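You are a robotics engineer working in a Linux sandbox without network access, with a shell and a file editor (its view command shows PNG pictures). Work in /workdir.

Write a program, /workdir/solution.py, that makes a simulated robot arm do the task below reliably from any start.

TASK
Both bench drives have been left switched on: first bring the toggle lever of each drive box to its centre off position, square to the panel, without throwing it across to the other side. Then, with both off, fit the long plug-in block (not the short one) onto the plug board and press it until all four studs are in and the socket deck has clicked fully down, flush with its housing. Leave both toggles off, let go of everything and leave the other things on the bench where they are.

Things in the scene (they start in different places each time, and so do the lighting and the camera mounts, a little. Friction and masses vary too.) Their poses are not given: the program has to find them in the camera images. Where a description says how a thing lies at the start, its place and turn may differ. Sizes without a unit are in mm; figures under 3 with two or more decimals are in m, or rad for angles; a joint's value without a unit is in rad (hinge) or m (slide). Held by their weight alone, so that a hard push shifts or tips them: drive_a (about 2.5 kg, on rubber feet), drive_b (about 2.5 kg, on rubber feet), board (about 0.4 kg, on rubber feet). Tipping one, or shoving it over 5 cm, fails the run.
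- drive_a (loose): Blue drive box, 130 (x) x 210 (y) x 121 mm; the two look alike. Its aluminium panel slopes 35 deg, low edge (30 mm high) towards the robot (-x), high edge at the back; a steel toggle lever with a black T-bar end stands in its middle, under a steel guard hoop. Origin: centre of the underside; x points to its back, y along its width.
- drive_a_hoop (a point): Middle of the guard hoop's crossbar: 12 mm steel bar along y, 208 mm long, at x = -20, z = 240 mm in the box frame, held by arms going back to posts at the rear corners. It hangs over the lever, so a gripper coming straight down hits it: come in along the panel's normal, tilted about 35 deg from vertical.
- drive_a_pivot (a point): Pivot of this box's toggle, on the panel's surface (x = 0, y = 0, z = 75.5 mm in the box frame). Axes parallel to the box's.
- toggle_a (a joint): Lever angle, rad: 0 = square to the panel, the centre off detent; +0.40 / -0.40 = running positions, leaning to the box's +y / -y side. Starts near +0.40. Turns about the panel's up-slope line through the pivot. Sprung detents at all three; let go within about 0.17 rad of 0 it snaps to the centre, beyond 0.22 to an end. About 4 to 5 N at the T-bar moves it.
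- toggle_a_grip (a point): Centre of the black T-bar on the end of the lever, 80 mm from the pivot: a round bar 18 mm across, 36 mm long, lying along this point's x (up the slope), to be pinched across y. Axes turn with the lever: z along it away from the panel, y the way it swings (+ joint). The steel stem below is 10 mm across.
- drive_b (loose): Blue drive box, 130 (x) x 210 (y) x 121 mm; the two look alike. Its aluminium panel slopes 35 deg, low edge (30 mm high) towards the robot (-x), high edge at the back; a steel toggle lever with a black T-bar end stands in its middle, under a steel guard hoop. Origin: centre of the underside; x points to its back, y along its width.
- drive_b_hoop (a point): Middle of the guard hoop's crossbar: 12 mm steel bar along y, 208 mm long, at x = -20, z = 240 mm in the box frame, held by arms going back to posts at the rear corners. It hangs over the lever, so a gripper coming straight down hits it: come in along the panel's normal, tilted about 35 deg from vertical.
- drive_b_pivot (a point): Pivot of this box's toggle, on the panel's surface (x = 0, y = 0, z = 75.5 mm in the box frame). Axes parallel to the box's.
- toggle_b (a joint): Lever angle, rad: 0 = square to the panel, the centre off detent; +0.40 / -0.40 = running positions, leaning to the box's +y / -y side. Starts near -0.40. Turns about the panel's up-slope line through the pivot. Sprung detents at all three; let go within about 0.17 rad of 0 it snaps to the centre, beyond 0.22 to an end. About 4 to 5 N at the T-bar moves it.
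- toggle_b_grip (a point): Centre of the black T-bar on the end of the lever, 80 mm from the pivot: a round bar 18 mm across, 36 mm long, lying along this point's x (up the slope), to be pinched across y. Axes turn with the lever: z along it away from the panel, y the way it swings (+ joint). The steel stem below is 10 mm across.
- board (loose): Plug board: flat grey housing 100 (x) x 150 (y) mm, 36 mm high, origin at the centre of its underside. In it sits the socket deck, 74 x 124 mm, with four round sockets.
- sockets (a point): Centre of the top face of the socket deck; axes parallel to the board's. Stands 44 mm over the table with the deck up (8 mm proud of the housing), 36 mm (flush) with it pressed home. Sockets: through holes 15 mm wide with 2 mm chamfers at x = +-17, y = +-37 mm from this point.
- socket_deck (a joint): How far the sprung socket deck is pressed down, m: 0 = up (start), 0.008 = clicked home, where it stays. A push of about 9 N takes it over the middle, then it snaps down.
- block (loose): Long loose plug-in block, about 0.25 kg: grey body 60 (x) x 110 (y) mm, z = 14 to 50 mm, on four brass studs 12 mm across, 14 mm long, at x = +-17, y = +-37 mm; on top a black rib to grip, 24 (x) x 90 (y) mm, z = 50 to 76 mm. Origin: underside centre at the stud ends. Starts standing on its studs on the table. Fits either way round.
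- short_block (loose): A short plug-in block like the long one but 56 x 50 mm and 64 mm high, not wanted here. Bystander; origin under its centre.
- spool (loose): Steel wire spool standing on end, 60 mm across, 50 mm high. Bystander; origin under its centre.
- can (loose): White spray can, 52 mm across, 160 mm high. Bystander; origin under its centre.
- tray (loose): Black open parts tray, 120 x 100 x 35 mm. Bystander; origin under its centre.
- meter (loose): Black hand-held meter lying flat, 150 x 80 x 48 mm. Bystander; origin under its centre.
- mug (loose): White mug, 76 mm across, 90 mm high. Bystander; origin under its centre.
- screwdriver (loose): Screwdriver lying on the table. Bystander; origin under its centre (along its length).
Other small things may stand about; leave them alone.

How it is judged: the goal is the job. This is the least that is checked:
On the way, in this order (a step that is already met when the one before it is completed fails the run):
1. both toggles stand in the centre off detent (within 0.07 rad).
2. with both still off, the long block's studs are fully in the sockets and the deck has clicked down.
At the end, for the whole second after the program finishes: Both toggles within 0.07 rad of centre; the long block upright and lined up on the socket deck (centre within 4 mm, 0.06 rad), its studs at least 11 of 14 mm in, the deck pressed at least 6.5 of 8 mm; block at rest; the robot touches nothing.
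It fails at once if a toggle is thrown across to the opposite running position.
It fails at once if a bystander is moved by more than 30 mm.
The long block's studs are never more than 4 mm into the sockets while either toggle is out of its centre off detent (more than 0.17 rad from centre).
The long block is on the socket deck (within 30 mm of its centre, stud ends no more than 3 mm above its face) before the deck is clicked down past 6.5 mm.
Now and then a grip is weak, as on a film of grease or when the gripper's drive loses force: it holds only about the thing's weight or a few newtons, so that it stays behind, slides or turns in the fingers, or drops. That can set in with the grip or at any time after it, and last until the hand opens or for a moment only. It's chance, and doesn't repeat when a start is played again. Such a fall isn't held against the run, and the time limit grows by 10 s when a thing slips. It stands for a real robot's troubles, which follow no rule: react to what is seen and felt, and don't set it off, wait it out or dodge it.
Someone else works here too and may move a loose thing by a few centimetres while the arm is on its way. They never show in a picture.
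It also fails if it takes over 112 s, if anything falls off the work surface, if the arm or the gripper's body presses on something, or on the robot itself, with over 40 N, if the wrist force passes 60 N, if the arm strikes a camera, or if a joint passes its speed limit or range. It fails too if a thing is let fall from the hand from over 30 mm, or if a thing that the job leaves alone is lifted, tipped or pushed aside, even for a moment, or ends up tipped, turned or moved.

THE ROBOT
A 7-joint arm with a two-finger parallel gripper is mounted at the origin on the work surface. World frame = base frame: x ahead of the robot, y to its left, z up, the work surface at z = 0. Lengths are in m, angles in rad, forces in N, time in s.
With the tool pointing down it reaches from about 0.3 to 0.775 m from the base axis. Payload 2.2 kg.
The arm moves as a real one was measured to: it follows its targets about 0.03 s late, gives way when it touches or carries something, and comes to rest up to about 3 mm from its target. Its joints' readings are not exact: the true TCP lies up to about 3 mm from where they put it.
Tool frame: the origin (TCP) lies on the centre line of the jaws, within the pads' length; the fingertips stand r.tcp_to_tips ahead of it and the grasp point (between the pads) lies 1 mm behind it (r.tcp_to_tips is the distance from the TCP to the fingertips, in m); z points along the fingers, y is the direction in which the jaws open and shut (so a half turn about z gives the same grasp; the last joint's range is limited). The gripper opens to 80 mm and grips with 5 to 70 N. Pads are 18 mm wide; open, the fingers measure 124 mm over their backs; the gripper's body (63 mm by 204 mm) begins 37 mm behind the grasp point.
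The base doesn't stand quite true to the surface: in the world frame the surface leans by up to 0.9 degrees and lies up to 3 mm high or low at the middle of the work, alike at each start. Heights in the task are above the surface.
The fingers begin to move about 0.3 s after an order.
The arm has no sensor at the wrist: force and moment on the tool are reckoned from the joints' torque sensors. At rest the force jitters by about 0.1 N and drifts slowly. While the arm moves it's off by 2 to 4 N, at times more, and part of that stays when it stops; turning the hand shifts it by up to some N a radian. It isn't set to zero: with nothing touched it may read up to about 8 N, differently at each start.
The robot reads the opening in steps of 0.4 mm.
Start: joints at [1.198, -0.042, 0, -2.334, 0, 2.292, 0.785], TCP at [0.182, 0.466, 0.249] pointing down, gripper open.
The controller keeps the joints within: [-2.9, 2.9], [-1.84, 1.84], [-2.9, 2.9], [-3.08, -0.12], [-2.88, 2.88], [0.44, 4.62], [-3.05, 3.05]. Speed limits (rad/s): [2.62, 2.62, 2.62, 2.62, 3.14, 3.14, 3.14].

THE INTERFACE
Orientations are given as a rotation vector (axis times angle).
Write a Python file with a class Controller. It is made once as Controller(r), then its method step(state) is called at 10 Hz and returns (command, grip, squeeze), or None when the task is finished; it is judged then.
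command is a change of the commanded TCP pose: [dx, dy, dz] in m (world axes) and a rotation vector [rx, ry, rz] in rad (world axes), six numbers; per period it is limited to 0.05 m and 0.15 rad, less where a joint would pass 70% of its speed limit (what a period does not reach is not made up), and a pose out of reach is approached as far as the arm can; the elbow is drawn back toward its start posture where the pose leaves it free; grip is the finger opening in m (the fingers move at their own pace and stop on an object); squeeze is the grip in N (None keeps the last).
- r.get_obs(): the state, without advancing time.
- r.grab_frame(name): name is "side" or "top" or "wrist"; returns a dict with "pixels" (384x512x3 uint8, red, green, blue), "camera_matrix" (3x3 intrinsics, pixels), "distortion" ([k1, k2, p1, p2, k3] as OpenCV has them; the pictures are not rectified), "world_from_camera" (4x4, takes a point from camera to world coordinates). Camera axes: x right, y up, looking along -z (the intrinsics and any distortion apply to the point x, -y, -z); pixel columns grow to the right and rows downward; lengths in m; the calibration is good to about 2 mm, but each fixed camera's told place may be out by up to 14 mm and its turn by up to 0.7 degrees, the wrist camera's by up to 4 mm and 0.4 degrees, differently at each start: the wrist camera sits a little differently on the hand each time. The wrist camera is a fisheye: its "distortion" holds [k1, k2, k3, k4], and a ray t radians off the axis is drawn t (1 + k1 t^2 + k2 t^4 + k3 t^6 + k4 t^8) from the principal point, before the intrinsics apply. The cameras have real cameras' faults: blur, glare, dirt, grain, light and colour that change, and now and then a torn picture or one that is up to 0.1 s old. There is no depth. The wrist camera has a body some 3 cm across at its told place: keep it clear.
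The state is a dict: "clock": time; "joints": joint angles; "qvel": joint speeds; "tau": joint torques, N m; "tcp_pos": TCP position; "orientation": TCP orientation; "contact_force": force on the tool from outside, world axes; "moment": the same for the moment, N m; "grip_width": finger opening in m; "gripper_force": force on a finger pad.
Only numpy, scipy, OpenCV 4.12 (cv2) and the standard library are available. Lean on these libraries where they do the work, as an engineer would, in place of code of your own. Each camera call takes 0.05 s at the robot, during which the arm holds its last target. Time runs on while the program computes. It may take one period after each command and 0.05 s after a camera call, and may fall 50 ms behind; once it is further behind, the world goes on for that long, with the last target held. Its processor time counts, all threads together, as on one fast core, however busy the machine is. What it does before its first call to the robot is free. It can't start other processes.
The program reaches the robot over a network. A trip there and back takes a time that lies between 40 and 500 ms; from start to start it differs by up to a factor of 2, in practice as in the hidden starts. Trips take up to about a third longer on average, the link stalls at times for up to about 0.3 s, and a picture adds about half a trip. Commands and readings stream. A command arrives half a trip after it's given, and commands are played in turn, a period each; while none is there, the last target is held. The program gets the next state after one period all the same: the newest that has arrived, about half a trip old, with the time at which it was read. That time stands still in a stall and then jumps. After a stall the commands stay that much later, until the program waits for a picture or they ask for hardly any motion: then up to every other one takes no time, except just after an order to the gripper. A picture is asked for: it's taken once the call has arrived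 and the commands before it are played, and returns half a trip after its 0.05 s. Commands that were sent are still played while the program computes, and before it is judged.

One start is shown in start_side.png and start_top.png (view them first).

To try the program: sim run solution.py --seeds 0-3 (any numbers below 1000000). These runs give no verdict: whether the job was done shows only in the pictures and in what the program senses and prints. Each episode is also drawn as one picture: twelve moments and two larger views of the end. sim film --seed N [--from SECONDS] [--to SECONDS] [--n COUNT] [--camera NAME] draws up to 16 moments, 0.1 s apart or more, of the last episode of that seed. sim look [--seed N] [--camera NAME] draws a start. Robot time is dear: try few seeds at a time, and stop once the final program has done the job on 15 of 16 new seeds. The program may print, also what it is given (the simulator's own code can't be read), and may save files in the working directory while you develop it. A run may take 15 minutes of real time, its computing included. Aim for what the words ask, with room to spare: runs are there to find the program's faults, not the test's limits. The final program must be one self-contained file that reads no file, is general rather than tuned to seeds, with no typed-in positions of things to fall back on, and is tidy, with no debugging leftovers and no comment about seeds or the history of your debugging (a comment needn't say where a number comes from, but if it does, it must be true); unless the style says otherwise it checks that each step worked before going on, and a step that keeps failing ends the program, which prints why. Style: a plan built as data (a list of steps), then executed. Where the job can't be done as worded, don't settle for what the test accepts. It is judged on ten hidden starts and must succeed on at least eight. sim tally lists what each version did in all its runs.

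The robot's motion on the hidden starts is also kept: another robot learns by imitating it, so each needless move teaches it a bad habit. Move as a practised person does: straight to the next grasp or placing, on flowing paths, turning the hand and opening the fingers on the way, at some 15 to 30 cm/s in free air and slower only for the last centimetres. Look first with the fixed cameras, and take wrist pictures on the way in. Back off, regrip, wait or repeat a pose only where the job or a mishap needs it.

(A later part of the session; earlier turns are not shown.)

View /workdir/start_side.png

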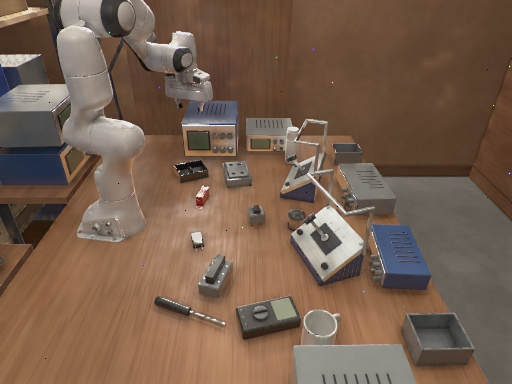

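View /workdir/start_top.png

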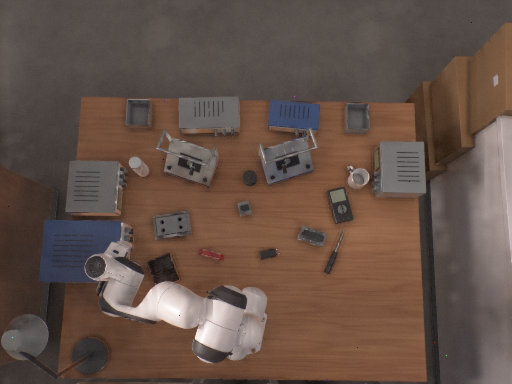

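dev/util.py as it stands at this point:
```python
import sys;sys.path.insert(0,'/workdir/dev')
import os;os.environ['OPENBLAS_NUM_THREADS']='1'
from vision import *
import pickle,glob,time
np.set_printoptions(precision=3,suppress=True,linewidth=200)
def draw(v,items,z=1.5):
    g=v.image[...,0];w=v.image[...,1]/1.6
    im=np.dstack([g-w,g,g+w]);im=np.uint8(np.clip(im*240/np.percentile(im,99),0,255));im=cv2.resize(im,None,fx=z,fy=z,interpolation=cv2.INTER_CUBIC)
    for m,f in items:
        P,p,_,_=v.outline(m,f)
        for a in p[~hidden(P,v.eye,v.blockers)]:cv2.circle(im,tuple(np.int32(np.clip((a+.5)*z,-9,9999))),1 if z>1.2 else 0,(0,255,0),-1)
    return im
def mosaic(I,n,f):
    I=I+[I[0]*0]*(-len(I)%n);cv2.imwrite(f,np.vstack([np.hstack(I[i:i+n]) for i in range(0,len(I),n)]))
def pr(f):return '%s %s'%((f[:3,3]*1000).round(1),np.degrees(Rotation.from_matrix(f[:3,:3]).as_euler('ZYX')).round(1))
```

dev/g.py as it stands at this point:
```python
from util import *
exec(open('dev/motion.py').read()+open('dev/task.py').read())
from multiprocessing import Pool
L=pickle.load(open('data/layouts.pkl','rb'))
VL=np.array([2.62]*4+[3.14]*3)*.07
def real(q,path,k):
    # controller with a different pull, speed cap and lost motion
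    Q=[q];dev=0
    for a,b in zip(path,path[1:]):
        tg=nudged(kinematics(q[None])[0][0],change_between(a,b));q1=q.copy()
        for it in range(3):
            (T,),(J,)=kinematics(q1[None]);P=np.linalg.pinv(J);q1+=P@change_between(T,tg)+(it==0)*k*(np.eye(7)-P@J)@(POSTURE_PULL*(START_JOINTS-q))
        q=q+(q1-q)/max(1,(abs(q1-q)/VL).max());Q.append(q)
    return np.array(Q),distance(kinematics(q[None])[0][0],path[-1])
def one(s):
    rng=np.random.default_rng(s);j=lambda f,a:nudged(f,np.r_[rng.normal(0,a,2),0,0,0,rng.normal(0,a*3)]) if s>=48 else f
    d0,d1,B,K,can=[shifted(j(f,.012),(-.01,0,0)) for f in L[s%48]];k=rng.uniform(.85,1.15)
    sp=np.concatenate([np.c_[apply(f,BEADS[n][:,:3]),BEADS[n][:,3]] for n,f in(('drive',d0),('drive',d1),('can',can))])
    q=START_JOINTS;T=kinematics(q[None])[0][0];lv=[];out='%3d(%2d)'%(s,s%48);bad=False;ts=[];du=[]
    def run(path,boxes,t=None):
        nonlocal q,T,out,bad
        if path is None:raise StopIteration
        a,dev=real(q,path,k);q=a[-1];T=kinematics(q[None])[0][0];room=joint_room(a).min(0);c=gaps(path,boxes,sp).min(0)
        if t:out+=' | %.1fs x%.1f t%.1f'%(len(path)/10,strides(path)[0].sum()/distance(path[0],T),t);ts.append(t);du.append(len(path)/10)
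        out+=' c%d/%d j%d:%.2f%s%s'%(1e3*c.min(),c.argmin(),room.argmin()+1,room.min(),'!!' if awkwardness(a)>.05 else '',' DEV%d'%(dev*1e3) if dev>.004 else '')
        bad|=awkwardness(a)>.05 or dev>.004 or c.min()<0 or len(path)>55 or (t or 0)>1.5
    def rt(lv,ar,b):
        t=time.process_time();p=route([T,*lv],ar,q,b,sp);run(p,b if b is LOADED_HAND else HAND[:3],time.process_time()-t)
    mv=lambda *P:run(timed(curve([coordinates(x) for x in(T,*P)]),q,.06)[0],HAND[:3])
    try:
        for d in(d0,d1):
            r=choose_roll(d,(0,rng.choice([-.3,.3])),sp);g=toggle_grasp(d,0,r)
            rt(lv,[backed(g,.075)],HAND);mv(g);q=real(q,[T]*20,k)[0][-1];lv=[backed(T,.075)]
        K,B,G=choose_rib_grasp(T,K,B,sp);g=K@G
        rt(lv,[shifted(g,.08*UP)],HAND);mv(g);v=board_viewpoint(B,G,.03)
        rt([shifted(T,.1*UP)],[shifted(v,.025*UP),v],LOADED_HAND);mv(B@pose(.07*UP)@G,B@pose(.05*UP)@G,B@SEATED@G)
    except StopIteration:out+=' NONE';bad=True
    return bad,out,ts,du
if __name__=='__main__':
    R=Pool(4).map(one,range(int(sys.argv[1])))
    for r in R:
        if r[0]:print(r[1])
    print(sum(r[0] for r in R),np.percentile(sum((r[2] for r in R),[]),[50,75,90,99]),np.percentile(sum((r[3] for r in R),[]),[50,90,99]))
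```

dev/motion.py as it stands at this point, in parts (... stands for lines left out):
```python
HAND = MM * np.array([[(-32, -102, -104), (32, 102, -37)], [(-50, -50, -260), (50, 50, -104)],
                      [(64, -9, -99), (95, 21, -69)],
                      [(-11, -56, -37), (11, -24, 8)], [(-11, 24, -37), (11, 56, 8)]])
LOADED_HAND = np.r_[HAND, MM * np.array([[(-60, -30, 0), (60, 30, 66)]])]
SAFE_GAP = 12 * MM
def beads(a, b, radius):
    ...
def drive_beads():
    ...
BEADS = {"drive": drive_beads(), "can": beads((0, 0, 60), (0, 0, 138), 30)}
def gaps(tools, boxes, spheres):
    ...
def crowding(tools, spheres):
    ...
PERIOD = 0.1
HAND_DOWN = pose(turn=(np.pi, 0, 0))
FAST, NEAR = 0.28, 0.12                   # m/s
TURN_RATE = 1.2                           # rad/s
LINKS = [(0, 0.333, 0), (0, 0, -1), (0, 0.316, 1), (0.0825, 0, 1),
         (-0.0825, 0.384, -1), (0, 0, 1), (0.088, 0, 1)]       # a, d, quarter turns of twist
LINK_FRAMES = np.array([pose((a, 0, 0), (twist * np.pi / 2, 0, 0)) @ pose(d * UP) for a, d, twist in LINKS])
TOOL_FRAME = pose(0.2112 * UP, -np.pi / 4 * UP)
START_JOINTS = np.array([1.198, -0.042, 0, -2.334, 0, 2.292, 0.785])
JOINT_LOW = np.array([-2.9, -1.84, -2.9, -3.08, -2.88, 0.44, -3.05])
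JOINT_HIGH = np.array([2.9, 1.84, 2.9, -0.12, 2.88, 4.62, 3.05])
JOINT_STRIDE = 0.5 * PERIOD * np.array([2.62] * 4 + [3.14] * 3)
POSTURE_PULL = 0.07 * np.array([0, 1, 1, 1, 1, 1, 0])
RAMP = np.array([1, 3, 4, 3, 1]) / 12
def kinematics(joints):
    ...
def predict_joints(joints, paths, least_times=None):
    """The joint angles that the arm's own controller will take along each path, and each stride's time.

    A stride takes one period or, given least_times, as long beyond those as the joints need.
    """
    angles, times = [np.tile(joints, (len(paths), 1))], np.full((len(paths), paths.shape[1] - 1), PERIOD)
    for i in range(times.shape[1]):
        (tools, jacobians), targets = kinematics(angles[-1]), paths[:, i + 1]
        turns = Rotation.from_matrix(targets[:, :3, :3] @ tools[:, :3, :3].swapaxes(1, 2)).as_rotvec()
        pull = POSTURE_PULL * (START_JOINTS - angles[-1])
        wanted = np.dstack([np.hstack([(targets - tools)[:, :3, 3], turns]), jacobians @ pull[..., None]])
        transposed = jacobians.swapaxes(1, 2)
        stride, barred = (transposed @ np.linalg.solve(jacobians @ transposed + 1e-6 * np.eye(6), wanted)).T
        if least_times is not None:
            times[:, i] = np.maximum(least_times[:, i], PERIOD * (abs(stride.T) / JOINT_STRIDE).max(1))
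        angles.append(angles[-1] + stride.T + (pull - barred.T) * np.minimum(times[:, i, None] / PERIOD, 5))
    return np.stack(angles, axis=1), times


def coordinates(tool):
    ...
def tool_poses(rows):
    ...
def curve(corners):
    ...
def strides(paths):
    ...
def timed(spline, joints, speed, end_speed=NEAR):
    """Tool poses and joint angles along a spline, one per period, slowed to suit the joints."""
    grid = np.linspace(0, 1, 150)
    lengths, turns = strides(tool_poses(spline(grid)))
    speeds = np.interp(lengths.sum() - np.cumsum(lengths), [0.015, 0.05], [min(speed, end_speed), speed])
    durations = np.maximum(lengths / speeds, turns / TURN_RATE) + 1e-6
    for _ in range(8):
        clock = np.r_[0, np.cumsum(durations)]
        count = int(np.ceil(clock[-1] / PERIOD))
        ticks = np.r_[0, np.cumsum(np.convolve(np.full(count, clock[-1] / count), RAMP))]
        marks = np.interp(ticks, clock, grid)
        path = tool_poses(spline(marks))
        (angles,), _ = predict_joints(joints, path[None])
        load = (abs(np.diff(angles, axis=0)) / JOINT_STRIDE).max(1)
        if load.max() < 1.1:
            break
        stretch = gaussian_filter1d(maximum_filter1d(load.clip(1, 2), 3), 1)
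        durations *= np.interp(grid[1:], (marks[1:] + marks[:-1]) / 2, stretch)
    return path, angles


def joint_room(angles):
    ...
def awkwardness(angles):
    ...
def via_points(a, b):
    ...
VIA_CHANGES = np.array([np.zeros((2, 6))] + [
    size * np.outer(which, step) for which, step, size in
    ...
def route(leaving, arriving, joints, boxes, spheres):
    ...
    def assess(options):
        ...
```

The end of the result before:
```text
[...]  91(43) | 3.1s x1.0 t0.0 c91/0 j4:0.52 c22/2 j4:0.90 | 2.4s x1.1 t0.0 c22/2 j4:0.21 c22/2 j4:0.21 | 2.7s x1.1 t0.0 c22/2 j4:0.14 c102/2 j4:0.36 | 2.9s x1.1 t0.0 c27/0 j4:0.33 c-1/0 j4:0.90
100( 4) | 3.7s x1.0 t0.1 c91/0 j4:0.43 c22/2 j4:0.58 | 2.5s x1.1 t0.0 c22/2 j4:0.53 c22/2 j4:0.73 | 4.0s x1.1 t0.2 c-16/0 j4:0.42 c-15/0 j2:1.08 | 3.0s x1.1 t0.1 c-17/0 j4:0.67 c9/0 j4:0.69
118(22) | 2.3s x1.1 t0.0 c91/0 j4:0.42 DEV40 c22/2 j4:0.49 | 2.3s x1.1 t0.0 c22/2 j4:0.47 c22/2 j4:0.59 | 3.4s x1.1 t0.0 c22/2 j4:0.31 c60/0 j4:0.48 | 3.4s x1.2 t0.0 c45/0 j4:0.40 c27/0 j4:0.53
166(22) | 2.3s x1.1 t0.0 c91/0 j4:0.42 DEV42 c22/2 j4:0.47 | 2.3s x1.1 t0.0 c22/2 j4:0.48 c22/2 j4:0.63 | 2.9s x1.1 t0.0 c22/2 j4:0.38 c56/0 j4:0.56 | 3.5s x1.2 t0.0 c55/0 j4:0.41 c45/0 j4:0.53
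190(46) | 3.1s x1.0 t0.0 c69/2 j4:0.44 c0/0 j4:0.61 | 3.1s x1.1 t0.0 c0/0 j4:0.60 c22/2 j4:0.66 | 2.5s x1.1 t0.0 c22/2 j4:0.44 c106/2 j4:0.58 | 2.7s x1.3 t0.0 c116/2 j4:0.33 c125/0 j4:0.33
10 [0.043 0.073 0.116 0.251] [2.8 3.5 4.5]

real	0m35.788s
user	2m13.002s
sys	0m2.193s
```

```bash
cd /workdir; cat > dev/sub.py <<'E'
def sub(f,*pairs):
    s=open(f).read()
    for a,b in pairs:
        assert a in s,a
        s=s.replace(a,b)
    open(f,'w').write(s)
E
python3 - <<'E'
import sys;sys.path.insert(0,'dev')
from sub import sub
sub('dev/motion.py',("    angles, times = [np.tile(joints, (len(paths), 1))], np.full((len(paths), paths.shape[1] - 1), PERIOD)","    angles = [np.broadcast_to(joints, (len(paths), 7))]\n    times = np.full((len(paths), paths.shape[1] - 1), PERIOD)"),
("""        path = tool_poses(spline(marks))
        (angles,), _ = predict_joints(joints, path[None])
        load = (abs(np.diff(angles, axis=0)) / JOINT_STRIDE).max(1)
""","""        # Near a singularity a slightly different lean makes for quite different joint speeds.
        paths = tool_poses(spline(marks) + np.outer((0, -0.012, 0.012), np.eye(6)[4])[:, None])
        angles, _ = predict_joints(joints, paths)
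        load = (abs(np.diff(angles, axis=1)) / JOINT_STRIDE).max((0, 2))
"""),("    return path, angles\n","    return paths[0], angles[0]\n"))
E
python3 dev/g.py 288; cat > dev/k.py <<'E'
from util import *
exec(open('dev/motion.py').read()+open('dev/task.py').read())
d0,d1,B,K,can=pickle.load(open('data/layouts.pkl','rb'))[4]
sp=np.concatenate([np.c_[apply(f,BEADS[n][:,:3]),BEADS[n][:,3]] for n,f in(('drive',d0),('drive',d1),('can',can))])
for t,o in((0,0),(-.35,.024),(.35,-.024),(.5,-.024),(.5,0),(0,.024)):
    G=rib_grasp(t,o);print(t,o,[(np.round(gaps([f@G,shifted(f@G,.03*UP)],HAND[:3],sp).min(0)*1e3).tolist(),round(coordinates(f@G)[5]+.785,2).item()) for f in(K,K@HALF_TURN,B@SEATED,B@HALF_TURN@SEATED)])
E
python3 dev/k.py
```

```text
  3( 3) | 5.8s x1.0 t0.1 c90/0 j4:0.37 c22/2 j4:0.43 | 2.6s x1.1 t0.0 c22/2 j4:0.43 c22/2 j4:0.57 | 2.9s x1.2 t0.0 c22/2 j4:0.41 c54/0 j4:0.61 | 2.1s x1.2 t0.0 c41/0 j4:0.52 c15/0 j4:0.58
  4( 4) | 5.3s x1.0 t0.1 c91/0 j4:0.45 c22/2 j4:0.63 | 2.5s x1.1 t0.0 c22/2 j4:0.54 c22/2 j4:0.64 | 3.6s x1.1 t0.1 c-6/0 j4:0.50 c-2/0 j2:1.15 | 3.2s x1.1 t0.1 c1/0 j4:0.81 c8/0 j4:0.94
  6( 6) | 6.6s x1.0 t0.1 c91/0 j4:0.42 c22/2 j4:0.61 | 2.4s x1.1 t0.1 c22/2 j4:0.30 c22/2 j6:0.58 | 4.0s x1.1 t0.1 c22/2 j4:0.34 c67/0 j4:0.52 | 2.9s x1.2 t0.0 c60/0 j4:0.33 c60/0 j4:0.34
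  7( 7) | 6.5s x1.0 t0.1 c91/0 j4:0.38 c22/2 j4:0.46 | 2.5s x1.1 t0.0 c22/2 j4:0.47 c22/2 j4:0.63 | 2.2s x1.1 t0.0 c22/2 j4:0.45 c71/2 j4:0.60 | 2.6s x1.3 t0.0 c55/0 j4:0.52 c21/0 j4:0.56
 13(13) | 8.2s x1.0 t0.1 c69/2 j4:0.42 c6/2 j4:0.65 | 2.2s x1.1 t0.1 c6/2 j4:0.30 c22/2 j4:0.30 | 3.4s x1.1 t0.0 c22/2 j4:0.31 c111/2 j4:0.71 | 2.7s x1.1 t0.0 c39/0 j4:0.36 c39/0 j4:0.47
 17(17) | 6.7s x1.0 t0.1 c91/0 j4:0.42 c22/2 j4:0.51 | 2.8s x1.1 t0.1 c22/2 j4:0.22 c22/2 j6:0.56 | 3.9s x1.2 t0.0 c22/2 j4:0.30 c26/2 j4:0.45 | 2.5s x1.3 t0.1 c26/2 j4:0.20 c111/0 j4:0.50
 19(19) | 7.0s x1.0 t0.1 c91/0 j4:0.45 c22/2 j6:0.74 | 2.5s x1.2 t0.1 c22/2 j4:0.36 c22/2 j4:0.64 | 3.5s x1.1 t0.0 c22/2 j4:0.32 c130/2 j4:0.42 | 2.7s x1.2 t0.0 c39/0 j4:0.41 c51/0 j4:0.65
 20(20) | 6.8s x1.0 t0.1 c91/0 j4:0.39 c22/2 j6:0.76 | 2.8s x1.1 t0.1 c22/2 j4:0.27 c22/2 j4:0.53 | 3.5s x1.2 t0.0 c22/2 j4:0.26 c41/2 j4:0.59 | 2.5s x1.2 t0.1 c27/5 j4:0.30 c29/0 j4:0.44
 22(22) | 5.9s x1.0 t0.1 c91/0 j4:0.41 c22/2 j4:0.53 | 2.3s x1.1 t0.0 c22/2 j4:0.50 c22/2 j4:0.68 | 3.4s x1.1 t0.1 c22/2 j4:0.36 c69/0 j4:0.51 | 3.5s x1.2 t0.0 c57/0 j4:0.41 c44/0 j4:0.55
 23(23) | 6.5s x1.0 t0.1 c91/0 j4:0.38 c22/2 j4:0.53 | 2.5s x1.1 t0.0 c22/2 j4:0.45 c22/2 j4:0.51 | 3.0s x1.1 t0.1 c5/0 j4:0.41 c5/0 j4:0.64 | 2.3s x1.2 t0.0 c13/0 j4:0.54 c42/0 j4:0.67
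 29(29) | 3.6s x1.0 t0.0 c66/0 j4:0.25 c22/2 j4:0.26 | 2.0s x1.1 t0.0 c22/2 j4:0.30 c22/2 j4:0.62 | 11.7s x1.1 t0.4 c18/2 j4:0.37 c60/0 j4:0.68 | 2.9s x1.1 t0.1 c27/2 j4:0.32 c87/0 j4:0.61
 30(30) | 6.7s x1.0 t0.1 c90/0 j4:0.39 c22/2 j4:0.45 | 2.7s x1.1 t0.0 c22/2 j4:0.42 c22/2 j4:0.46 | 2.8s x1.4 t0.1 c17/1 j4:0.38 c16/1 j4:0.84 | 2.8s x1.2 t0.0 c16/1 j4:0.46 c81/0 j4:0.46
 31(31) | 6.0s x1.0 t0.1 c90/0 j4:0.36 c22/2 j4:0.42 | 2.5s x1.1 t0.1 c22/2 j4:0.41 c22/2 j6:0.68 | 3.7s x1.2 t0.1 c22/2 j4:0.35 c63/0 j4:0.43 | 2.9s x1.3 t0.0 c72/2 j4:0.35 c45/0 j4:0.38
 33(33) | 7.3s x1.0 t0.1 c87/0 j4:0.42 c22/2 j4:0.52 | 2.6s x1.1 t0.0 c22/2 j4:0.43 c22/2 j4:0.43 | 2.3s x1.2 t0.0 c22/2 j4:0.36 c18/2 j4:0.59 | 2.6s x1.1 t0.0 c18/2 j4:0.31 c93/0 j4:0.45
 37(37) | 6.8s x1.0 t0.2 c83/0 j4:0.44 c22/2 j6:0.64 | 2.5s x1.2 t0.2 c22/2 j4:0.39 c22/2 j4:0.60 | 8.0s x1.1 t0.4 c21/0 j4:0.25 c61/0 j4:0.69 | 2.8s x1.2 t0.1 c41/0 j4:0.38 c18/0 j4:0.75
 39(39) | 6.0s x1.0 t0.1 c91/0 j4:0.41 c22/2 j6:0.59 | 2.8s x1.1 t0.1 c22/2 j4:0.21 c22/2 j4:0.49 | 8.2s x1.1 t0.3 c22/2 j4:0.14 c49/0 j4:0.70 | 2.4s x1.2 t0.1 c38/0 j4:0.31 c40/0 j4:0.41
 40(40) | 5.9s x1.0 t0.1 c88/0 j4:0.38 c22/2 j4:0.43 | 2.4s x1.1 t0.1 c22/2 j4:0.27 c22/2 j6:0.70 | 3.6s x1.1 t0.1 c22/2 j4:0.31 c66/2 j4:0.50 | 2.9s x1.2 t0.0 c65/2 j4:0.34 c84/0 j4:0.39
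 43(43) | 3.4s x1.0 t0.1 c91/0 j4:0.51 c22/2 j4:0.87 | 2.3s x1.1 t0.0 c22/2 j4:0.24 c22/2 j4:0.24 | 8.8s x1.1 t0.3 c22/2 j4:0.20 c63/2 j4:0.58 | 3.0s x1.1 t0.0 c26/0 j4:0.51 c15/0 j4:1.13
 44(44) | 6.4s x1.0 t0.1 c88/0 j4:0.42 c22/2 j4:0.50 | 2.1s x1.1 t0.1 c22/2 j4:0.29 c22/2 j4:0.58 | 3.5s x1.1 t0.0 c22/2 j4:0.37 c67/2 j4:0.72 | 2.4s x1.2 t0.0 c72/0 j4:0.34 c61/0 j4:0.34
 45(45) | 7.0s x1.0 t0.1 c91/0 j4:0.42 c22/2 j6:0.90 | 2.5s x1.1 t0.1 c22/2 j4:0.39 c22/2 j4:0.62 | 1.6s x1.2 t0.0 c22/2 j4:0.58 c32/0 j4:0.87 | 2.4s x1.3 t0.0 c32/0 j4:0.74 c27/2 j4:0.74
 46(46) | 5.6s x1.0 t0.1 c61/0 j4:0.43 c1/0 j4:0.59 | 3.0s x1.1 t0.0 c1/0 j4:0.59 c22/2 j4:0.65 | 2.8s x1.1 t0.0 c22/2 j4:0.42 c91/2 j4:0.53 | 2.6s x1.2 t0.0 c100/2 j4:0.37 c110/0 j4:0.40
 48( 0) | 7.0s x1.0 t0.1 c91/0 j4:0.41 c22/2 j4:0.52 | 2.8s x1.1 t0.1 c22/2 j4:0.35 c22/2 j6:0.67 | 2.6s x1.2 t0.1 c21/2 j4:0.56 c30/2 j4:0.82 | 2.7s x1.2 t0.0 c30/0 j4:0.64 c3/0 j4:0.65
 49( 1) | 5.8s x1.0 t0.1 c91/0 j4:0.37 c22/2 j4:0.77 | 3.1s x1.1 t0.1 c22/2 j4:0.28 c22/2 j6:0.55 | 3.7s x1.1 t0.0 c22/2 j4:0.38 c108/0 j4:0.48 | 3.0s x1.1 t0.0 c29/0 j4:0.23 c1/0 j4:0.60
 52( 4) | 5.1s x1.0 t0.1 c91/0 j4:0.44 c22/2 j4:0.61 | 2.5s x1.1 t0.0 c22/2 j4:0.52 c22/2 j4:0.66 | 3.5s x1.1 t0.1 c-13/0 j4:0.54 c-11/0 j2:1.14 | 3.3s x1.2 t0.1 c-1/0 j4:0.71 c12/0 j4:0.93
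 54( 6) | 6.4s x1.0 t0.1 c91/0 j4:0.39 c22/2 j4:0.53 | 2.4s x1.1 t0.1 c22/2 j4:0.31 c22/2 j6:0.57 | 8.7s x1.1 t0.3 c22/2 j4:0.19 c67/0 j4:0.55 | 2.8s x1.2 t0.0 c66/0 j4:0.31 c81/0 j4:0.32
 55( 7) | 6.3s x1.0 t0.1 c90/0 j4:0.37 c22/2 j4:0.42 | 2.4s x1.1 t0.0 c22/2 j4:0.45 c22/2 j4:0.70 | 2.3s x1.1 t0.0 c22/2 j4:0.47 c107/2 j4:0.47 | 2.6s x1.3 t0.0 c52/5 j4:0.43 c12/0 j4:0.56
 61(13) | 6.5s x1.0 t0.1 c80/0 j4:0.43 c13/2 j4:0.76 | 2.3s x1.1 t0.1 c13/2 j4:0.26 c22/2 j4:0.26 | 3.1s x1.2 t0.1 c18/2 j4:0.29 c71/2 j4:0.83 | 2.7s x1.1 t0.1 c28/0 j4:0.33 c26/0 j4:0.48
 62(14) | 6.3s x1.0 t0.2 c91/0 j4:0.41 c22/2 j4:0.68 | 2.3s x1.1 t0.1 c22/2 j4:0.55 c22/2 j6:0.77 | 2.5s x1.3 t0.0 c20/2 j4:0.57 c20/2 j4:0.79 | 2.1s x1.3 t0.1 c16/0 j4:0.56 c13/0 j4:0.78
 64(16) | 6.2s x1.0 t0.1 c91/0 j4:0.37 c22/2 j4:0.50 | 2.1s x1.1 t0.1 c22/2 j4:0.45 c22/2 j4:0.60 | 2.6s x1.1 t0.1 c22/2 j4:0.41 c60/0 j4:0.41 | 1.6s x1.5 t0.0 c60/0 j4:0.41 c82/0 j4:0.46
 65(17) | 6.0s x1.0 t0.1 c90/0 j4:0.40 c22/2 j4:0.48 | 2.8s x1.1 t0.1 c22/2 j4:0.19 c22/2 j6:0.54 | 2.8s x1.3 t0.1 c22/2 j4:0.64 c26/2 j4:0.76 | 2.4s x1.3 t0.1 c12/5 j5:0.25 c98/1 j5:0.50
 67(19) | 5.7s x1.0 t0.1 c91/0 j4:0.44 c22/2 j6:0.72 | 2.5s x1.3 t0.1 c22/2 j4:0.34 c22/2 j4:0.62 | 3.2s x1.1 t0.0 c22/2 j4:0.34 c114/0 j4:0.46 | 2.7s x1.2 t0.0 c28/0 j4:0.44 c44/0 j4:0.68
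 70(22) | 6.0s x1.0 t0.1 c91/0 j4:0.40 c22/2 j4:0.49 | 2.2s x1.1 t0.0 c22/2 j4:0.47 c22/2 j4:0.57 | 3.6s x1.1 t0.1 c22/2 j4:0.33 c79/0 j4:0.48 | 3.5s x1.2 t0.0 c48/0 j4:0.40 c33/0 j4:0.57
 71(23) | 5.6s x1.0 t0.1 c91/0 j4:0.38 c22/2 j4:0.56 | 2.5s x1.1 t0.0 c22/2 j4:0.45 c22/2 j4:0.50 | 3.1s x1.1 t0.1 c7/0 j4:0.40 c7/0 j4:0.63 | 2.4s x1.2 t0.0 c15/0 j4:0.54 c41/0 j4:0.71
 72(24) | 6.1s x1.0 t0.1 c88/0 j4:0.43 c22/2 j6:0.90 | 3.2s x1.1 t0.1 c22/2 j4:0.37 c22/2 j6:0.79 | 3.1s x1.1 t0.0 c18/2 j4:0.49 c18/2 j4:0.64 | 2.7s x1.2 t0.0 c34/2 j4:0.46 c87/0 j4:0.47
 79(31) | 6.4s x1.0 t0.1 c90/0 j4:0.37 c22/2 j4:0.42 | 2.4s x1.1 t0.1 c22/2 j4:0.27 c22/2 j6:0.65 | 3.8s x1.2 t0.1 c22/2 j4:0.35 c45/0 j4:0.45 | 2.9s x1.3 t0.0 c55/0 j4:0.32 c71/0 j4:0.32
 81(33) | 6.3s x1.0 t0.1 c90/0 j4:0.44 c22/2 j4:0.55 | 2.6s x1.1 t0.0 c22/2 j4:0.42 c22/2 j4:0.42 | 2.3s x1.2 t0.0 c22/2 j4:0.36 c14/2 j4:0.60 | 2.7s x1.1 t0.0 c14/2 j4:0.35 c84/0 j4:0.52
 83(35) | 3.9s x1.0 t0.0 c91/0 j4:0.28 c22/2 j6:0.66 | 2.8s x1.1 t0.1 c22/2 j4:0.20 c22/2 j6:0.74 | 9.3s x1.1 t0.4 c17/0 j4:0.15 c22/0 j4:0.91 | 3.1s x1.3 t0.2 c28/0 j4:0.13 c33/0 j4:0.59
 85(37) | 6.1s x1.0 t0.1 c91/0 j4:0.46 c22/2 j6:0.61 | 2.6s x1.2 t0.1 c22/2 j4:0.37 c22/2 j4:0.57 | 3.6s x1.1 t0.1 c19/0 j4:0.32 c84/0 j4:0.68 | 2.8s x1.1 t0.1 c28/0 j4:0.48 c1/0 j4:0.76
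 87(39) | 7.9s x1.0 t0.1 c91/0 j4:0.41 c22/2 j6:0.57 | 2.7s x1.1 t0.2 c22/2 j4:0.27 c22/2 j4:0.53 | 7.3s x1.1 t0.3 c22/2 j4:0.16 c50/0 j4:0.65 | 2.3s x1.2 t0.1 c28/0 j4:0.34 c49/0 j4:0.44
 88(40) | 7.3s x1.0 t0.1 c88/0 j4:0.36 c22/2 j4:0.40 | 2.4s x1.1 t0.1 c22/2 j4:0.26 c22/2 j6:0.67 | 9.1s x1.1 t0.3 c22/2 j4:0.28 c78/2 j4:0.44 | 2.8s x1.2 t0.0 c70/2 j4:0.35 c82/0 j4:0.42
 91(43) | 3.6s x1.0 t0.0 c91/0 j4:0.52 c22/2 j4:0.89 | 2.4s x1.1 t0.0 c22/2 j4:0.21 c22/2 j4:0.21 | 3.5s x1.1 t0.1 c22/2 j4:0.14 c102/2 j4:0.36 | 2.9s x1.1 t0.0 c27/0 j4:0.33 c-1/0 j4:0.90
 93(45) | 6.9s x1.0 t0.1 c91/0 j4:0.42 c22/2 j4:0.82 | 2.5s x1.1 t0.1 c22/2 j4:0.38 c22/2 j4:0.64 | 1.6s x1.2 t0.0 c22/2 j4:0.60 c36/0 j4:0.90 | 2.4s x1.3 t0.0 c36/0 j4:0.70 c17/2 j4:0.70
 99( 3) | 6.4s x1.0 t0.1 c90/0 j4:0.36 c22/2 j4:0.42 | 2.7s x1.1 t0.0 c22/2 j4:0.43 c22/2 j4:0.69 | 2.7s x1.2 t0.0 c22/2 j4:0.45 c54/0 j4:0.64 | 2.0s x1.3 t0.0 c50/0 j4:0.52 c20/0 j4:0.55
100( 4) | 5.1s x1.0 t0.1 c91/0 j4:0.43 c22/2 j4:0.58 | 2.5s x1.1 t0.0 c22/2 j4:0.53 c22/2 j4:0.74 | 4.0s x1.1 t0.1 c-16/0 j4:0.42 c-15/0 j2:1.08 | 3.0s x1.1 t0.1 c-17/0 j4:0.67 c9/0 j4:0.69
103( 7) | 6.7s x1.0 t0.1 c90/0 j4:0.39 c22/2 j4:0.46 | 2.3s x1.1 t0.0 c22/2 j4:0.47 c22/2 j4:0.55 | 2.0s x1.1 t0.0 c22/2 j4:0.44 c37/2 j4:0.65 | 2.6s x1.3 t0.0 c37/2 j4:0.50 c24/0 j4:0.51
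116(20) | 6.0s x1.0 t0.1 c91/0 j4:0.38 c22/2 j6:0.79 | 2.8s x1.1 t0.1 c22/2 j4:0.18 c22/2 j4:0.54 | 4.2s x1.3 t0.1 c22/2 j4:0.22 c21/2 j4:0.56 | 2.5s x1.2 t0.1 c16/5 j4:0.22 c21/0 j4:0.44
119(23) | 5.8s x1.0 t0.1 c91/0 j4:0.38 c22/2 j4:0.59 | 2.6s x1.1 t0.1 c22/2 j4:0.38 c22/2 j4:0.50 | 3.3s x1.1 t0.0 c17/0 j4:0.38 c17/0 j4:0.58 | 2.3s x1.2 t0.0 c24/0 j4:0.52 c35/0 j4:0.69
126(30) | 6.8s x1.0 t0.1 c87/0 j4:0.39 c22/2 j4:0.45 | 2.8s x1.1 t0.0 c22/2 j4:0.45 c22/2 j4:0.54 | 2.7s x1.4 t0.1 c16/2 j4:0.44 c16/2 j4:0.87 | 2.9s x1.2 t0.0 c16/1 j4:0.49 c72/0 j4:0.49
129(33) | 5.7s x1.0 t0.1 c85/0 j4:0.41 c22/2 j4:0.51 | 2.5s x1.1 t0.0 c22/2 j4:0.41 c22/2 j4:0.41 | 2.4s x1.2 t0.0 c22/2 j4:0.35 c21/2 j4:0.59 | 2.6s x1.1 t0.0 c21/2 j4:0.32 c97/0 j4:0.42
131(35) | 5.8s x1.0 t0.1 c91/0 j4:0.33 c22/2 j6:0.65 | 2.8s x1.1 t0.1 c22/2 j4:0.22 c22/2 j4:0.64 | 4.8s x1.1 t0.3 c16/0 j4:0.17 c14/0 j4:0.93 | 2.9s x1.2 t0.2 c13/0 j4:0.25 c22/0 j4:0.55
133(37) | 6.3s x1.0 t0.1 c91/0 j4:0.42 c22/2 j6:0.59 | 2.5s x1.2 t0.1 c22/2 j4:0.35 c22/2 j4:0.55 | 5.3s x1.1 t0.2 c22/2 j4:0.13 c43/0 j4:0.73 | 3.5s x1.2 t0.1 c25/0 j4:0.39 c24/0 j4:0.66
135(39) | 8.1s x1.0 t0.1 c91/0 j4:0.42 c22/2 j6:0.54 | 2.7s x1.1 t0.1 c22/2 j4:0.16 c22/2 j4:0.34 | 4.1s x1.1 t0.2 c22/2 j4:0.12 c49/0 j4:0.78 | 2.5s x1.2 t0.1 c28/0 j4:0.23 c28/0 j4:0.39
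136(40) | 5.9s x1.0 t0.1 c83/0 j4:0.36 c22/2 j4:0.41 | 2.3s x1.1 t0.1 c22/2 j4:0.39 c22/2 j4:0.75 | 3.9s x1.1 t0.0 c22/2 j4:0.34 c45/2 j4:0.51 | 2.9s x1.2 t0.0 c45/2 j4:0.31 c117/0 j4:0.32
138(42) | 6.6s x1.0 t0.1 c91/0 j4:0.42 c22/2 j4:0.51 | 2.4s x1.1 t0.0 c22/2 j4:0.52 c22/2 j4:0.76 | 3.9s x1.1 t0.1 c2/0 j4:0.31 c2/0 j4:0.85 | 2.3s x1.2 t0.1 c11/0 j4:0.53 c56/0 j4:0.53
140(44) | 5.8s x1.0 t0.1 c90/0 j4:0.40 c22/2 j4:0.47 | 2.2s x1.1 t0.0 c22/0 j4:0.48 c22/2 j4:0.73 | 3.6s x1.1 t0.0 c22/2 j4:0.42 c86/2 j4:0.64 | 2.5s x1.2 t0.0 c86/2 j4:0.30 c101/0 j4:0.34
141(45) | 7.2s x1.0 t0.1 c91/0 j4:0.43 c22/2 j6:0.86 | 2.6s x1.1 t0.1 c22/2 j4:0.40 c22/2 j4:0.60 | 1.6s x1.2 t0.0 c22/2 j4:0.56 c37/0 j4:0.85 | 2.4s x1.3 t0.0 c37/0 j4:0.74 c34/2 j4:0.75
144( 0) | 5.7s x1.0 t0.1 c91/0 j4:0.38 c22/2 j4:0.48 | 2.7s x1.1 t0.1 c22/2 j4:0.32 c22/2 j6:0.62 | 2.6s x1.4 t0.1 c12/2 j4:0.54 c12/2 j4:0.81 | 2.7s x1.2 t0.0 c30/5 j4:0.60 c28/0 j4:0.63
145( 1) | 5.9s x1.0 t0.1 c89/0 j4:0.33 c22/2 j6:0.75 | 3.2s x1.1 t0.1 c20/0 j4:0.27 c22/2 j6:0.59 | 3.4s x1.1 t0.0 c22/2 j4:0.42 c82/0 j4:0.54 | 3.1s x1.1 t0.1 c14/0 j4:0.31 c12/0 j4:0.71
148( 4) | 6.0s x1.0 t0.1 c91/0 j4:0.45 c22/2 j4:0.58 | 2.4s x1.1 t0.0 c22/2 j4:0.54 c22/2 j4:0.61 | 3.1s x1.1 t0.0 c3/0 j4:0.53 c5/0 j4:1.08 | 3.3s x1.1 t0.0 c8/0 j4:0.68 c31/0 j4:0.80
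150( 6) | 6.1s x1.0 t0.1 c91/0 j4:0.42 c22/2 j4:0.62 | 2.4s x1.1 t0.1 c22/2 j4:0.44 c22/2 j6:0.68 | 3.7s x1.1 t0.0 c22/2 j4:0.37 c66/0 j4:0.52 | 2.8s x1.3 t0.0 c66/0 j4:0.35 c74/0 j4:0.35
159(15) | 6.3s x1.0 t0.1 c82/0 j4:0.45 c22/2 j6:0.84 | 2.8s x1.1 t0.1 c22/2 j4:0.23 c22/2 j4:0.34 | 2.4s x1.2 t0.0 c22/2 j4:0.30 c40/0 j4:0.60 | 3.1s x1.1 t0.0 c37/0 j4:0.27 c58/0 j4:0.53
160(16) | 6.1s x1.0 t0.1 c91/0 j4:0.35 c22/2 j4:0.48 | 2.2s x1.1 t0.1 c22/2 j4:0.44 c22/2 j4:0.57 | 3.5s x1.1 t0.0 c22/2 j4:0.34 c50/0 j4:0.44 | 1.6s x1.4 t0.0 c50/0 j4:0.44 c53/0 j4:0.56
164(20) | 5.9s x1.0 t0.1 c81/0 j4:0.43 c22/2 j6:0.71 | 2.8s x1.1 t0.1 c22/2 j4:0.18 c22/2 j4:0.48 | 3.7s x1.2 t0.1 c22/2 j4:0.26 c65/2 j4:0.57 | 2.6s x1.2 t0.0 c35/0 j4:0.32 c41/0 j4:0.43
165(21) | 6.6s x1.0 t0.1 c91/0 j4:0.34 c22/2 j6:0.59 | 2.7s x1.3 t0.2 c21/0 j4:0.15 c22/2 j4:0.49 | 2.6s x1.2 t0.0 c22/2 j4:0.40 c29/0 j4:0.79 | 3.0s x1.1 t0.1 c34/0 j4:0.20 c113/0 j4:0.60
166(22) | 5.6s x1.0 t0.1 c91/0 j4:0.41 c22/2 j4:0.51 | 2.3s x1.1 t0.0 c22/2 j4:0.48 c22/2 j4:0.63 | 3.2s x1.1 t0.1 c22/2 j4:0.38 c56/0 j4:0.56 | 3.5s x1.2 t0.0 c55/0 j4:0.41 c45/0 j4:0.53
167(23) | 6.8s x1.0 t0.1 c91/0 j4:0.40 c22/2 j4:0.53 | 2.5s x1.1 t0.0 c22/2 j4:0.49 c22/2 j4:0.55 | 3.1s x1.1 t0.0 c22/2 j4:0.42 c28/0 j4:0.61 | 2.2s x1.2 t0.0 c36/0 j4:0.55 c30/0 j4:0.69
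172(28) | 5.7s x1.0 t0.1 c91/0 j4:0.44 c22/2 j4:0.57 | 2.4s x1.1 t0.1 c22/0 j4:0.25 c22/2 j6:0.52 | 2.9s x1.1 t0.0 c22/2 j4:0.31 c89/2 j4:0.81 | 3.2s x1.1 t0.1 c25/0 j4:0.16 c44/0 j4:0.70
175(31) | 5.7s x1.0 t0.1 c90/0 j4:0.38 c22/2 j4:0.43 | 2.4s x1.1 t0.1 c22/2 j4:0.27 c22/2 j6:0.67 | 9.0s x1.2 t0.2 c22/2 j4:0.16 c57/0 j4:0.40 | 2.9s x1.3 t0.0 c62/0 j4:0.32 c62/0 j4:0.36
181(37) | 7.3s x1.0 t0.1 c91/0 j4:0.42 c22/2 j6:0.60 | 2.6s x1.2 t0.1 c22/2 j4:0.34 c22/2 j4:0.55 | 3.4s x1.1 t0.2 c22/2 j4:0.22 c56/0 j4:0.89 | 2.7s x1.2 t0.1 c32/0 j4:0.37 c9/0 j4:0.64
183(39) | 7.6s x1.0 t0.2 c91/0 j4:0.42 c22/2 j6:0.62 | 2.6s x1.1 t0.1 c22/2 j4:0.25 c22/2 j4:0.47 | 7.5s x1.1 t0.2 c22/2 j4:0.15 c56/0 j4:0.72 | 2.3s x1.2 t0.1 c35/0 j4:0.33 c91/0 j4:0.32
184(40) | 5.8s x1.0 t0.1 c89/0 j4:0.38 c22/2 j4:0.43 | 2.4s x1.1 t0.1 c22/2 j4:0.28 c22/2 j6:0.66 | 7.1s x1.1 t0.1 c22/2 j4:0.27 c83/2 j4:0.44 | 2.9s x1.2 t0.0 c66/2 j4:0.32 c83/0 j4:0.40
189(45) | 5.8s x1.0 t0.1 c91/0 j4:0.43 c22/2 j4:0.87 | 2.5s x1.1 t0.1 c22/2 j4:0.37 c22/2 j4:0.60 | 1.6s x1.3 t0.0 c22/2 j4:0.56 c24/0 j4:0.88 | 2.4s x1.3 t0.0 c24/0 j4:0.69 c38/2 j4:0.69
190(46) | 6.4s x1.0 t0.1 c69/2 j4:0.44 c0/0 j4:0.61 | 3.1s x1.1 t0.0 c0/0 j4:0.60 c22/2 j4:0.66 | 2.7s x1.1 t0.0 c22/2 j4:0.44 c106/2 j4:0.58 | 2.7s x1.3 t0.0 c116/2 j4:0.33 c125/0 j4:0.33
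195( 3) | 5.8s x1.0 t0.1 c91/0 j4:0.39 c22/2 j4:0.46 | 2.7s x1.1 t0.0 c22/2 j4:0.45 c22/2 j4:0.52 | 2.8s x1.2 t0.0 c22/2 j4:0.39 c28/0 j4:0.64 | 2.1s x1.2 t0.0 c31/0 j4:0.54 c33/0 j4:0.58
196( 4) | 5.3s x1.0 t0.1 c91/0 j4:0.45 c22/2 j4:0.61 | 2.6s x1.1 t0.0 c22/2 j4:0.55 c22/2 j4:0.69 | 3.6s x1.1 t0.1 c-9/0 j4:0.51 c-9/0 j2:1.13 | 3.4s x1.2 t0.1 c0/0 j4:0.69 c5/0 j4:0.90
198( 6) | 6.1s x1.0 t0.1 c91/0 j4:0.40 c22/2 j4:0.54 | 2.3s x1.1 t0.1 c22/2 j4:0.26 c22/2 j6:0.56 | 3.9s x1.1 t0.1 c22/2 j4:0.33 c52/0 j4:0.54 | 2.9s x1.2 t0.0 c33/0 j4:0.35 c37/0 j4:0.37
203(11) | 2.7s x1.0 t0.1 c34/0 j7:0.13 c22/2 j7:0.04!! | 3.4s x1.5 t0.9 c22/2 j7:0.02 c22/2 j4:0.32 | 3.0s x1.1 t0.0 c22/2 j4:0.30 c38/2 j4:0.58 | 2.8s x1.2 t0.0 c36/0 j4:0.42 c37/0 j4:0.52
206(14) | 7.4s x1.0 t0.1 c91/0 j4:0.45 c22/2 j4:0.69 | 2.2s x1.1 t0.0 c22/2 j4:0.59 c22/2 j6:0.81 | 2.4s x1.2 t0.0 c22/2 j4:0.57 c36/2 j4:0.77 | 2.0s x1.3 t0.1 c33/0 j4:0.63 c7/0 j4:0.72
208(16) | 6.3s x1.0 t0.1 c91/0 j4:0.36 c22/2 j4:0.47 | 2.1s x1.1 t0.1 c22/2 j4:0.45 c22/2 j4:0.61 | 3.7s x1.1 t0.0 c22/2 j4:0.34 c46/0 j4:0.42 | 1.7s x1.4 t0.0 c46/0 j4:0.42 c64/0 j4:0.53
209(17) | 6.2s x1.0 t0.1 c91/0 j4:0.41 c22/2 j4:0.51 | 2.7s x1.0 t0.1 c22/2 j4:0.29 c22/2 j6:0.59 | 3.5s x1.2 t0.0 c22/2 j4:0.29 c26/2 j4:0.57 | 2.5s x1.3 t0.1 c26/2 j4:0.21 c100/0 j4:0.48
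212(20) | 5.7s x1.0 t0.1 c91/0 j4:0.36 c22/2 j4:0.81 | 2.6s x1.1 t0.1 c22/2 j4:0.24 c22/2 j4:0.49 | 3.2s x1.2 t0.0 c22/2 j4:0.27 c67/0 j4:0.45 | 3.0s x1.2 t0.2 c9/0 j4:0.16 c7/0 j4:0.46
214(22) | 5.6s x1.0 t0.1 c91/0 j4:0.45 c22/2 j4:0.58 | 2.3s x1.1 t0.0 c22/2 j4:0.55 c22/2 j4:0.71 | 3.4s x1.1 t0.0 c22/2 j4:0.38 c85/0 j4:0.54 | 3.4s x1.2 t0.0 c52/0 j4:0.43 c38/0 j4:0.57
215(23) | 6.6s x1.0 t0.1 c91/0 j4:0.38 c22/2 j4:0.54 | 2.5s x1.1 t0.0 c22/2 j4:0.47 c22/2 j4:0.52 | 2.9s x1.1 t0.0 c-3/0 j4:0.44 c-3/0 j4:0.68 | 2.3s x1.2 t0.0 c5/0 j4:0.57 c45/0 j4:0.69
223(31) | 6.6s x1.0 t0.1 c90/0 j4:0.35 c22/2 j4:0.41 | 2.4s x1.1 t0.1 c22/2 j4:0.39 c22/2 j6:0.65 | 8.0s x1.2 t0.2 c22/2 j4:0.29 c53/0 j4:0.42 | 3.0s x1.3 t0.0 c62/0 j4:0.36 c40/0 j4:0.40
225(33) | 6.4s x1.0 t0.1 c89/0 j4:0.44 c22/2 j4:0.55 | 2.6s x1.1 t0.0 c22/2 j4:0.40 c22/2 j4:0.40 | 2.3s x1.2 t0.0 c22/2 j4:0.35 c13/2 j4:0.59 | 2.7s x1.1 t0.0 c13/2 j4:0.30 c109/0 j4:0.48
227(35) | 6.0s x1.0 t0.1 c91/0 j4:0.37 c22/2 j6:0.69 | 2.9s x1.1 t0.1 c22/2 j4:0.22 c22/2 j6:0.76 | 6.1s x1.1 t0.3 c22/2 j4:0.12 c29/0 j4:0.90 | 2.8s x1.2 t0.1 c27/0 j4:0.34 c47/0 j4:0.57
229(37) | 6.8s x1.0 t0.1 c85/0 j4:0.44 c22/2 j6:0.63 | 2.6s x1.2 t0.1 c22/2 j4:0.40 c22/2 j4:0.64 | 4.5s x1.1 t0.1 c22/2 j4:0.24 c70/0 j4:0.64 | 3.5s x1.2 t0.0 c26/2 j4:0.49 c31/0 j4:0.65
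231(39) | 8.8s x1.0 t0.1 c54/0 j4:0.42 c22/2 j6:0.50 | 2.9s x1.1 t0.1 c22/2 j4:0.17 c22/2 j4:0.49 | 9.0s x1.1 t0.2 c17/0 j4:0.15 c30/0 j4:0.67 | 2.5s x1.2 t0.1 c29/0 j4:0.28 c53/0 j4:0.40
232(40) | 7.1s x1.0 t0.1 c90/0 j4:0.40 c22/2 j4:0.48 | 2.5s x1.1 t0.1 c22/2 j4:0.31 c22/2 j6:0.69 | 7.3s x1.1 t0.2 c22/2 j4:0.22 c86/2 j4:0.46 | 2.9s x1.2 t0.0 c79/0 j4:0.30 c90/0 j4:0.31
238(46) | 7.1s x1.0 t0.2 c69/2 j4:0.42 c6/2 j4:0.56 | 3.0s x1.1 t0.0 c6/2 j4:0.58 c22/2 j4:0.72 | 2.9s x1.1 t0.1 c22/2 j4:0.43 c84/2 j4:0.51 | 2.6s x1.2 t0.0 c91/2 j4:0.36 c129/0 j4:0.39
240( 0) | 6.4s x1.0 t0.1 c91/0 j4:0.40 c22/2 j4:0.50 | 2.8s x1.1 t0.1 c22/2 j4:0.33 c22/2 j6:0.65 | 2.8s x1.4 t0.1 c16/2 j4:0.51 c16/2 j4:0.78 | 2.7s x1.2 t0.0 c25/0 j4:0.66 c10/0 j4:0.74
241( 1) | 5.3s x1.0 t0.1 c89/0 j4:0.33 c22/2 j4:0.68 | 3.2s x1.1 t0.1 c22/2 j4:0.27 c22/2 j6:0.58 | 3.2s x1.1 t0.0 c22/2 j4:0.45 c66/0 j4:0.66 | 3.1s x1.1 t0.1 c-9/0 j4:0.49 c-5/0 j4:1.00
243( 3) | 6.9s x1.0 t0.1 c89/0 j4:0.35 c22/2 j4:0.40 | 2.6s x1.1 t0.0 c22/2 j4:0.40 c22/2 j4:0.55 | 2.8s x1.3 t0.0 c21/0 j4:0.40 c21/0 j4:0.65 | 2.1s x1.2 t0.0 c24/0 j4:0.54 c16/0 j4:0.59
244( 4) | 5.1s x1.0 t0.1 c91/0 j4:0.45 c22/2 j4:0.67 | 2.5s x1.1 t0.0 c22/2 j4:0.54 c22/2 j4:0.64 | 3.4s x1.1 t0.1 c-14/0 j4:0.54 c-13/0 j2:1.15 | 3.3s x1.2 t0.1 c-5/0 j4:0.58 c13/0 j4:0.91
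246( 6) | 6.5s x1.0 t0.1 c91/0 j4:0.42 c22/2 j4:0.62 | 2.3s x1.1 t0.1 c22/2 j4:0.52 c22/2 j6:0.66 | 4.0s x1.1 t0.0 c22/2 j4:0.34 c74/0 j4:0.47 | 2.9s x1.3 t0.0 c66/0 j4:0.36 c66/0 j4:0.40
247( 7) | 7.7s x1.0 t0.1 c89/0 j4:0.37 c22/2 j4:0.42 | 2.4s x1.1 t0.0 c22/2 j4:0.44 c22/2 j4:0.59 | 2.5s x1.1 t0.0 c22/2 j4:0.42 c78/2 j4:0.47 | 2.6s x1.3 t0.0 c64/0 j4:0.43 c16/0 j4:0.52
257(17) | 6.5s x1.0 t0.1 c91/0 j4:0.42 c22/2 j4:0.51 | 2.7s x1.0 t0.1 c22/0 j4:0.34 c22/2 j6:0.59 | 3.2s x1.1 t0.0 c22/2 j4:0.33 c45/2 j4:0.56 | 2.4s x1.2 t0.1 c26/0 j4:0.35 c98/0 j4:0.50
260(20) | 6.1s x1.0 t0.1 c73/0 j4:0.38 c22/2 j6:0.78 | 2.8s x1.1 t0.1 c22/2 j4:0.19 c22/2 j6:0.63 | 2.9s x1.1 t0.0 c22/2 j4:0.34 c69/2 j4:0.63 | 2.6s x1.1 t0.0 c21/0 j4:0.34 c21/0 j4:0.44
269(29) | 3.9s x1.0 t0.1 c61/0 j4:0.28 c22/2 j4:0.31 | 2.0s x1.1 t0.0 c22/2 j4:0.34 c22/2 j4:0.66 | 7.7s x1.1 t0.2 c14/2 j4:0.29 c57/0 j4:0.68 | 2.9s x1.1 t0.1 c30/2 j4:0.42 c66/0 j4:0.66
270(30) | 5.7s x1.0 t0.1 c91/0 j4:0.40 c22/2 j4:0.48 | 2.8s x1.1 t0.0 c22/2 j4:0.43 c22/2 j4:0.45 | 2.6s x1.4 t0.1 c22/2 j4:0.39 c23/2 j4:0.72 | 2.9s x1.2 t0.0 c20/5 j4:0.47 c52/0 j4:0.49
271(31) | 5.2s x1.0 t0.1 c87/0 j4:0.34 c22/2 j4:0.37 | 2.4s x1.1 t0.1 c22/2 j4:0.23 c22/2 j6:0.64 | 6.9s x1.2 t0.1 c22/2 j4:0.25 c31/0 j4:0.40 | 3.0s x1.3 t0.0 c41/0 j4:0.33 c41/0 j4:0.37
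273(33) | 5.6s x1.0 t0.1 c90/0 j4:0.45 c22/2 j4:0.56 | 2.8s x1.1 t0.0 c22/2 j4:0.47 c22/2 j4:0.47 | 2.0s x1.2 t0.0 c22/2 j4:0.42 c25/2 j4:0.69 | 2.7s x1.1 t0.0 c25/2 j4:0.32 c117/0 j4:0.43
275(35) | 4.6s x1.0 t0.1 c91/0 j4:0.31 c22/2 j6:0.67 | 2.8s x1.1 t0.1 c22/2 j4:0.13 c22/2 j4:0.66 | 4.3s x1.1 t0.2 c-6/0 j4:0.26 c-2/0 j4:0.97 | 3.1s x1.3 t0.2 c5/0 j4:0.24 c40/0 j4:0.54
277(37) | 6.2s x1.0 t0.1 c91/0 j4:0.42 c22/2 j6:0.67 | 2.5s x1.3 t0.1 c22/2 j4:0.26 c22/2 j4:0.62 | 3.2s x1.1 t0.1 c22/2 j4:0.32 c79/0 j7:0.33 | 2.6s x1.2 t0.1 c48/0 j4:0.33 c22/0 j4:0.68
279(39) | 6.5s x1.0 t0.1 c91/0 j4:0.42 c22/2 j6:0.53 | 2.7s x1.1 t0.1 c22/2 j4:0.24 c22/2 j4:0.46 | 5.9s x1.1 t0.2 c22/2 j4:0.15 c79/0 j4:0.70 | 2.4s x1.2 t0.1 c34/0 j4:0.31 c37/0 j4:0.42
280(40) | 6.1s x1.0 t0.1 c90/0 j4:0.42 c22/2 j4:0.50 | 2.5s x1.1 t0.1 c22/2 j4:0.30 c22/2 j6:0.71 | 4.1s x1.1 t0.1 c22/2 j4:0.31 c82/2 j4:0.51 | 3.0s x1.2 t0.0 c73/2 j4:0.31 c92/0 j4:0.33
283(43) | 3.2s x1.0 t0.0 c91/0 j4:0.51 c22/2 j4:0.84 | 2.3s x1.1 t0.0 c22/2 j4:0.24 c22/2 j4:0.24 | 8.7s x1.1 t0.2 c22/2 j4:0.21 c62/2 j4:0.58 | 3.0s x1.1 t0.1 c32/0 j4:0.52 c12/0 j4:1.10
284(44) | 6.1s x1.0 t0.1 c82/0 j4:0.42 c22/2 j4:0.51 | 2.1s x1.1 t0.1 c22/2 j4:0.33 c22/2 j4:0.55 | 3.4s x1.1 t0.0 c22/2 j4:0.37 c76/2 j4:0.71 | 2.4s x1.2 t0.0 c78/0 j4:0.33 c65/0 j4:0.33
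285(45) | 6.0s x1.0 t0.1 c91/0 j4:0.43 c22/2 j6:0.80 | 2.6s x1.1 t0.1 c22/2 j4:0.41 c22/2 j4:0.60 | 1.6s x1.3 t0.0 c22/2 j4:0.59 c12/0 j4:0.94 | 2.5s x1.4 t0.1 c12/0 j4:0.68 c40/2 j4:0.80
109 [0.057 0.081 0.116 0.257] [2.9   5.5   8.049]
0 0 [([2.0, 52.0, 91.0], 0.1), ([2.0, 52.0, 98.0], -3.04), ([-8.0, 67.0, 90.0], -1.24), ([-8.0, 67.0, 114.0], 1.9)]
-0.35 0.024 [([20.0, 49.0, 80.0], 0.16), ([1.0, 63.0, 117.0], -3.04), ([-8.0, 74.0, 117.0], -1.22), ([9.0, 81.0, 138.0], 1.84)]
0.35 -0.024 [([1.0, 63.0, 88.0], 0.11), ([20.0, 49.0, 98.0], -2.99), ([9.0, 81.0, 83.0], -1.3), ([-8.0, 74.0, 96.0], 1.92)]
0.5 -0.024 [([1.0, 64.0, 92.0], 0.14), ([15.0, 49.0, 101.0], -2.95), ([16.0, 84.0, 86.0], -1.33), ([-6.0, 78.0, 96.0], 1.9)]
0.5 0 [([1.0, 59.0, 85.0], 0.16), ([20.0, 49.0, 98.0], -2.98), ([-6.0, 79.0, 86.0], -1.29), ([-8.0, 70.0, 102.0], 1.85)]
0 0.024 [([21.0, 49.0, 90.0], 0.13), ([1.0, 62.0, 107.0], -3.07), ([-8.0, 67.0, 104.0], -1.2), ([-5.0, 67.0, 128.0], 1.87)]
```

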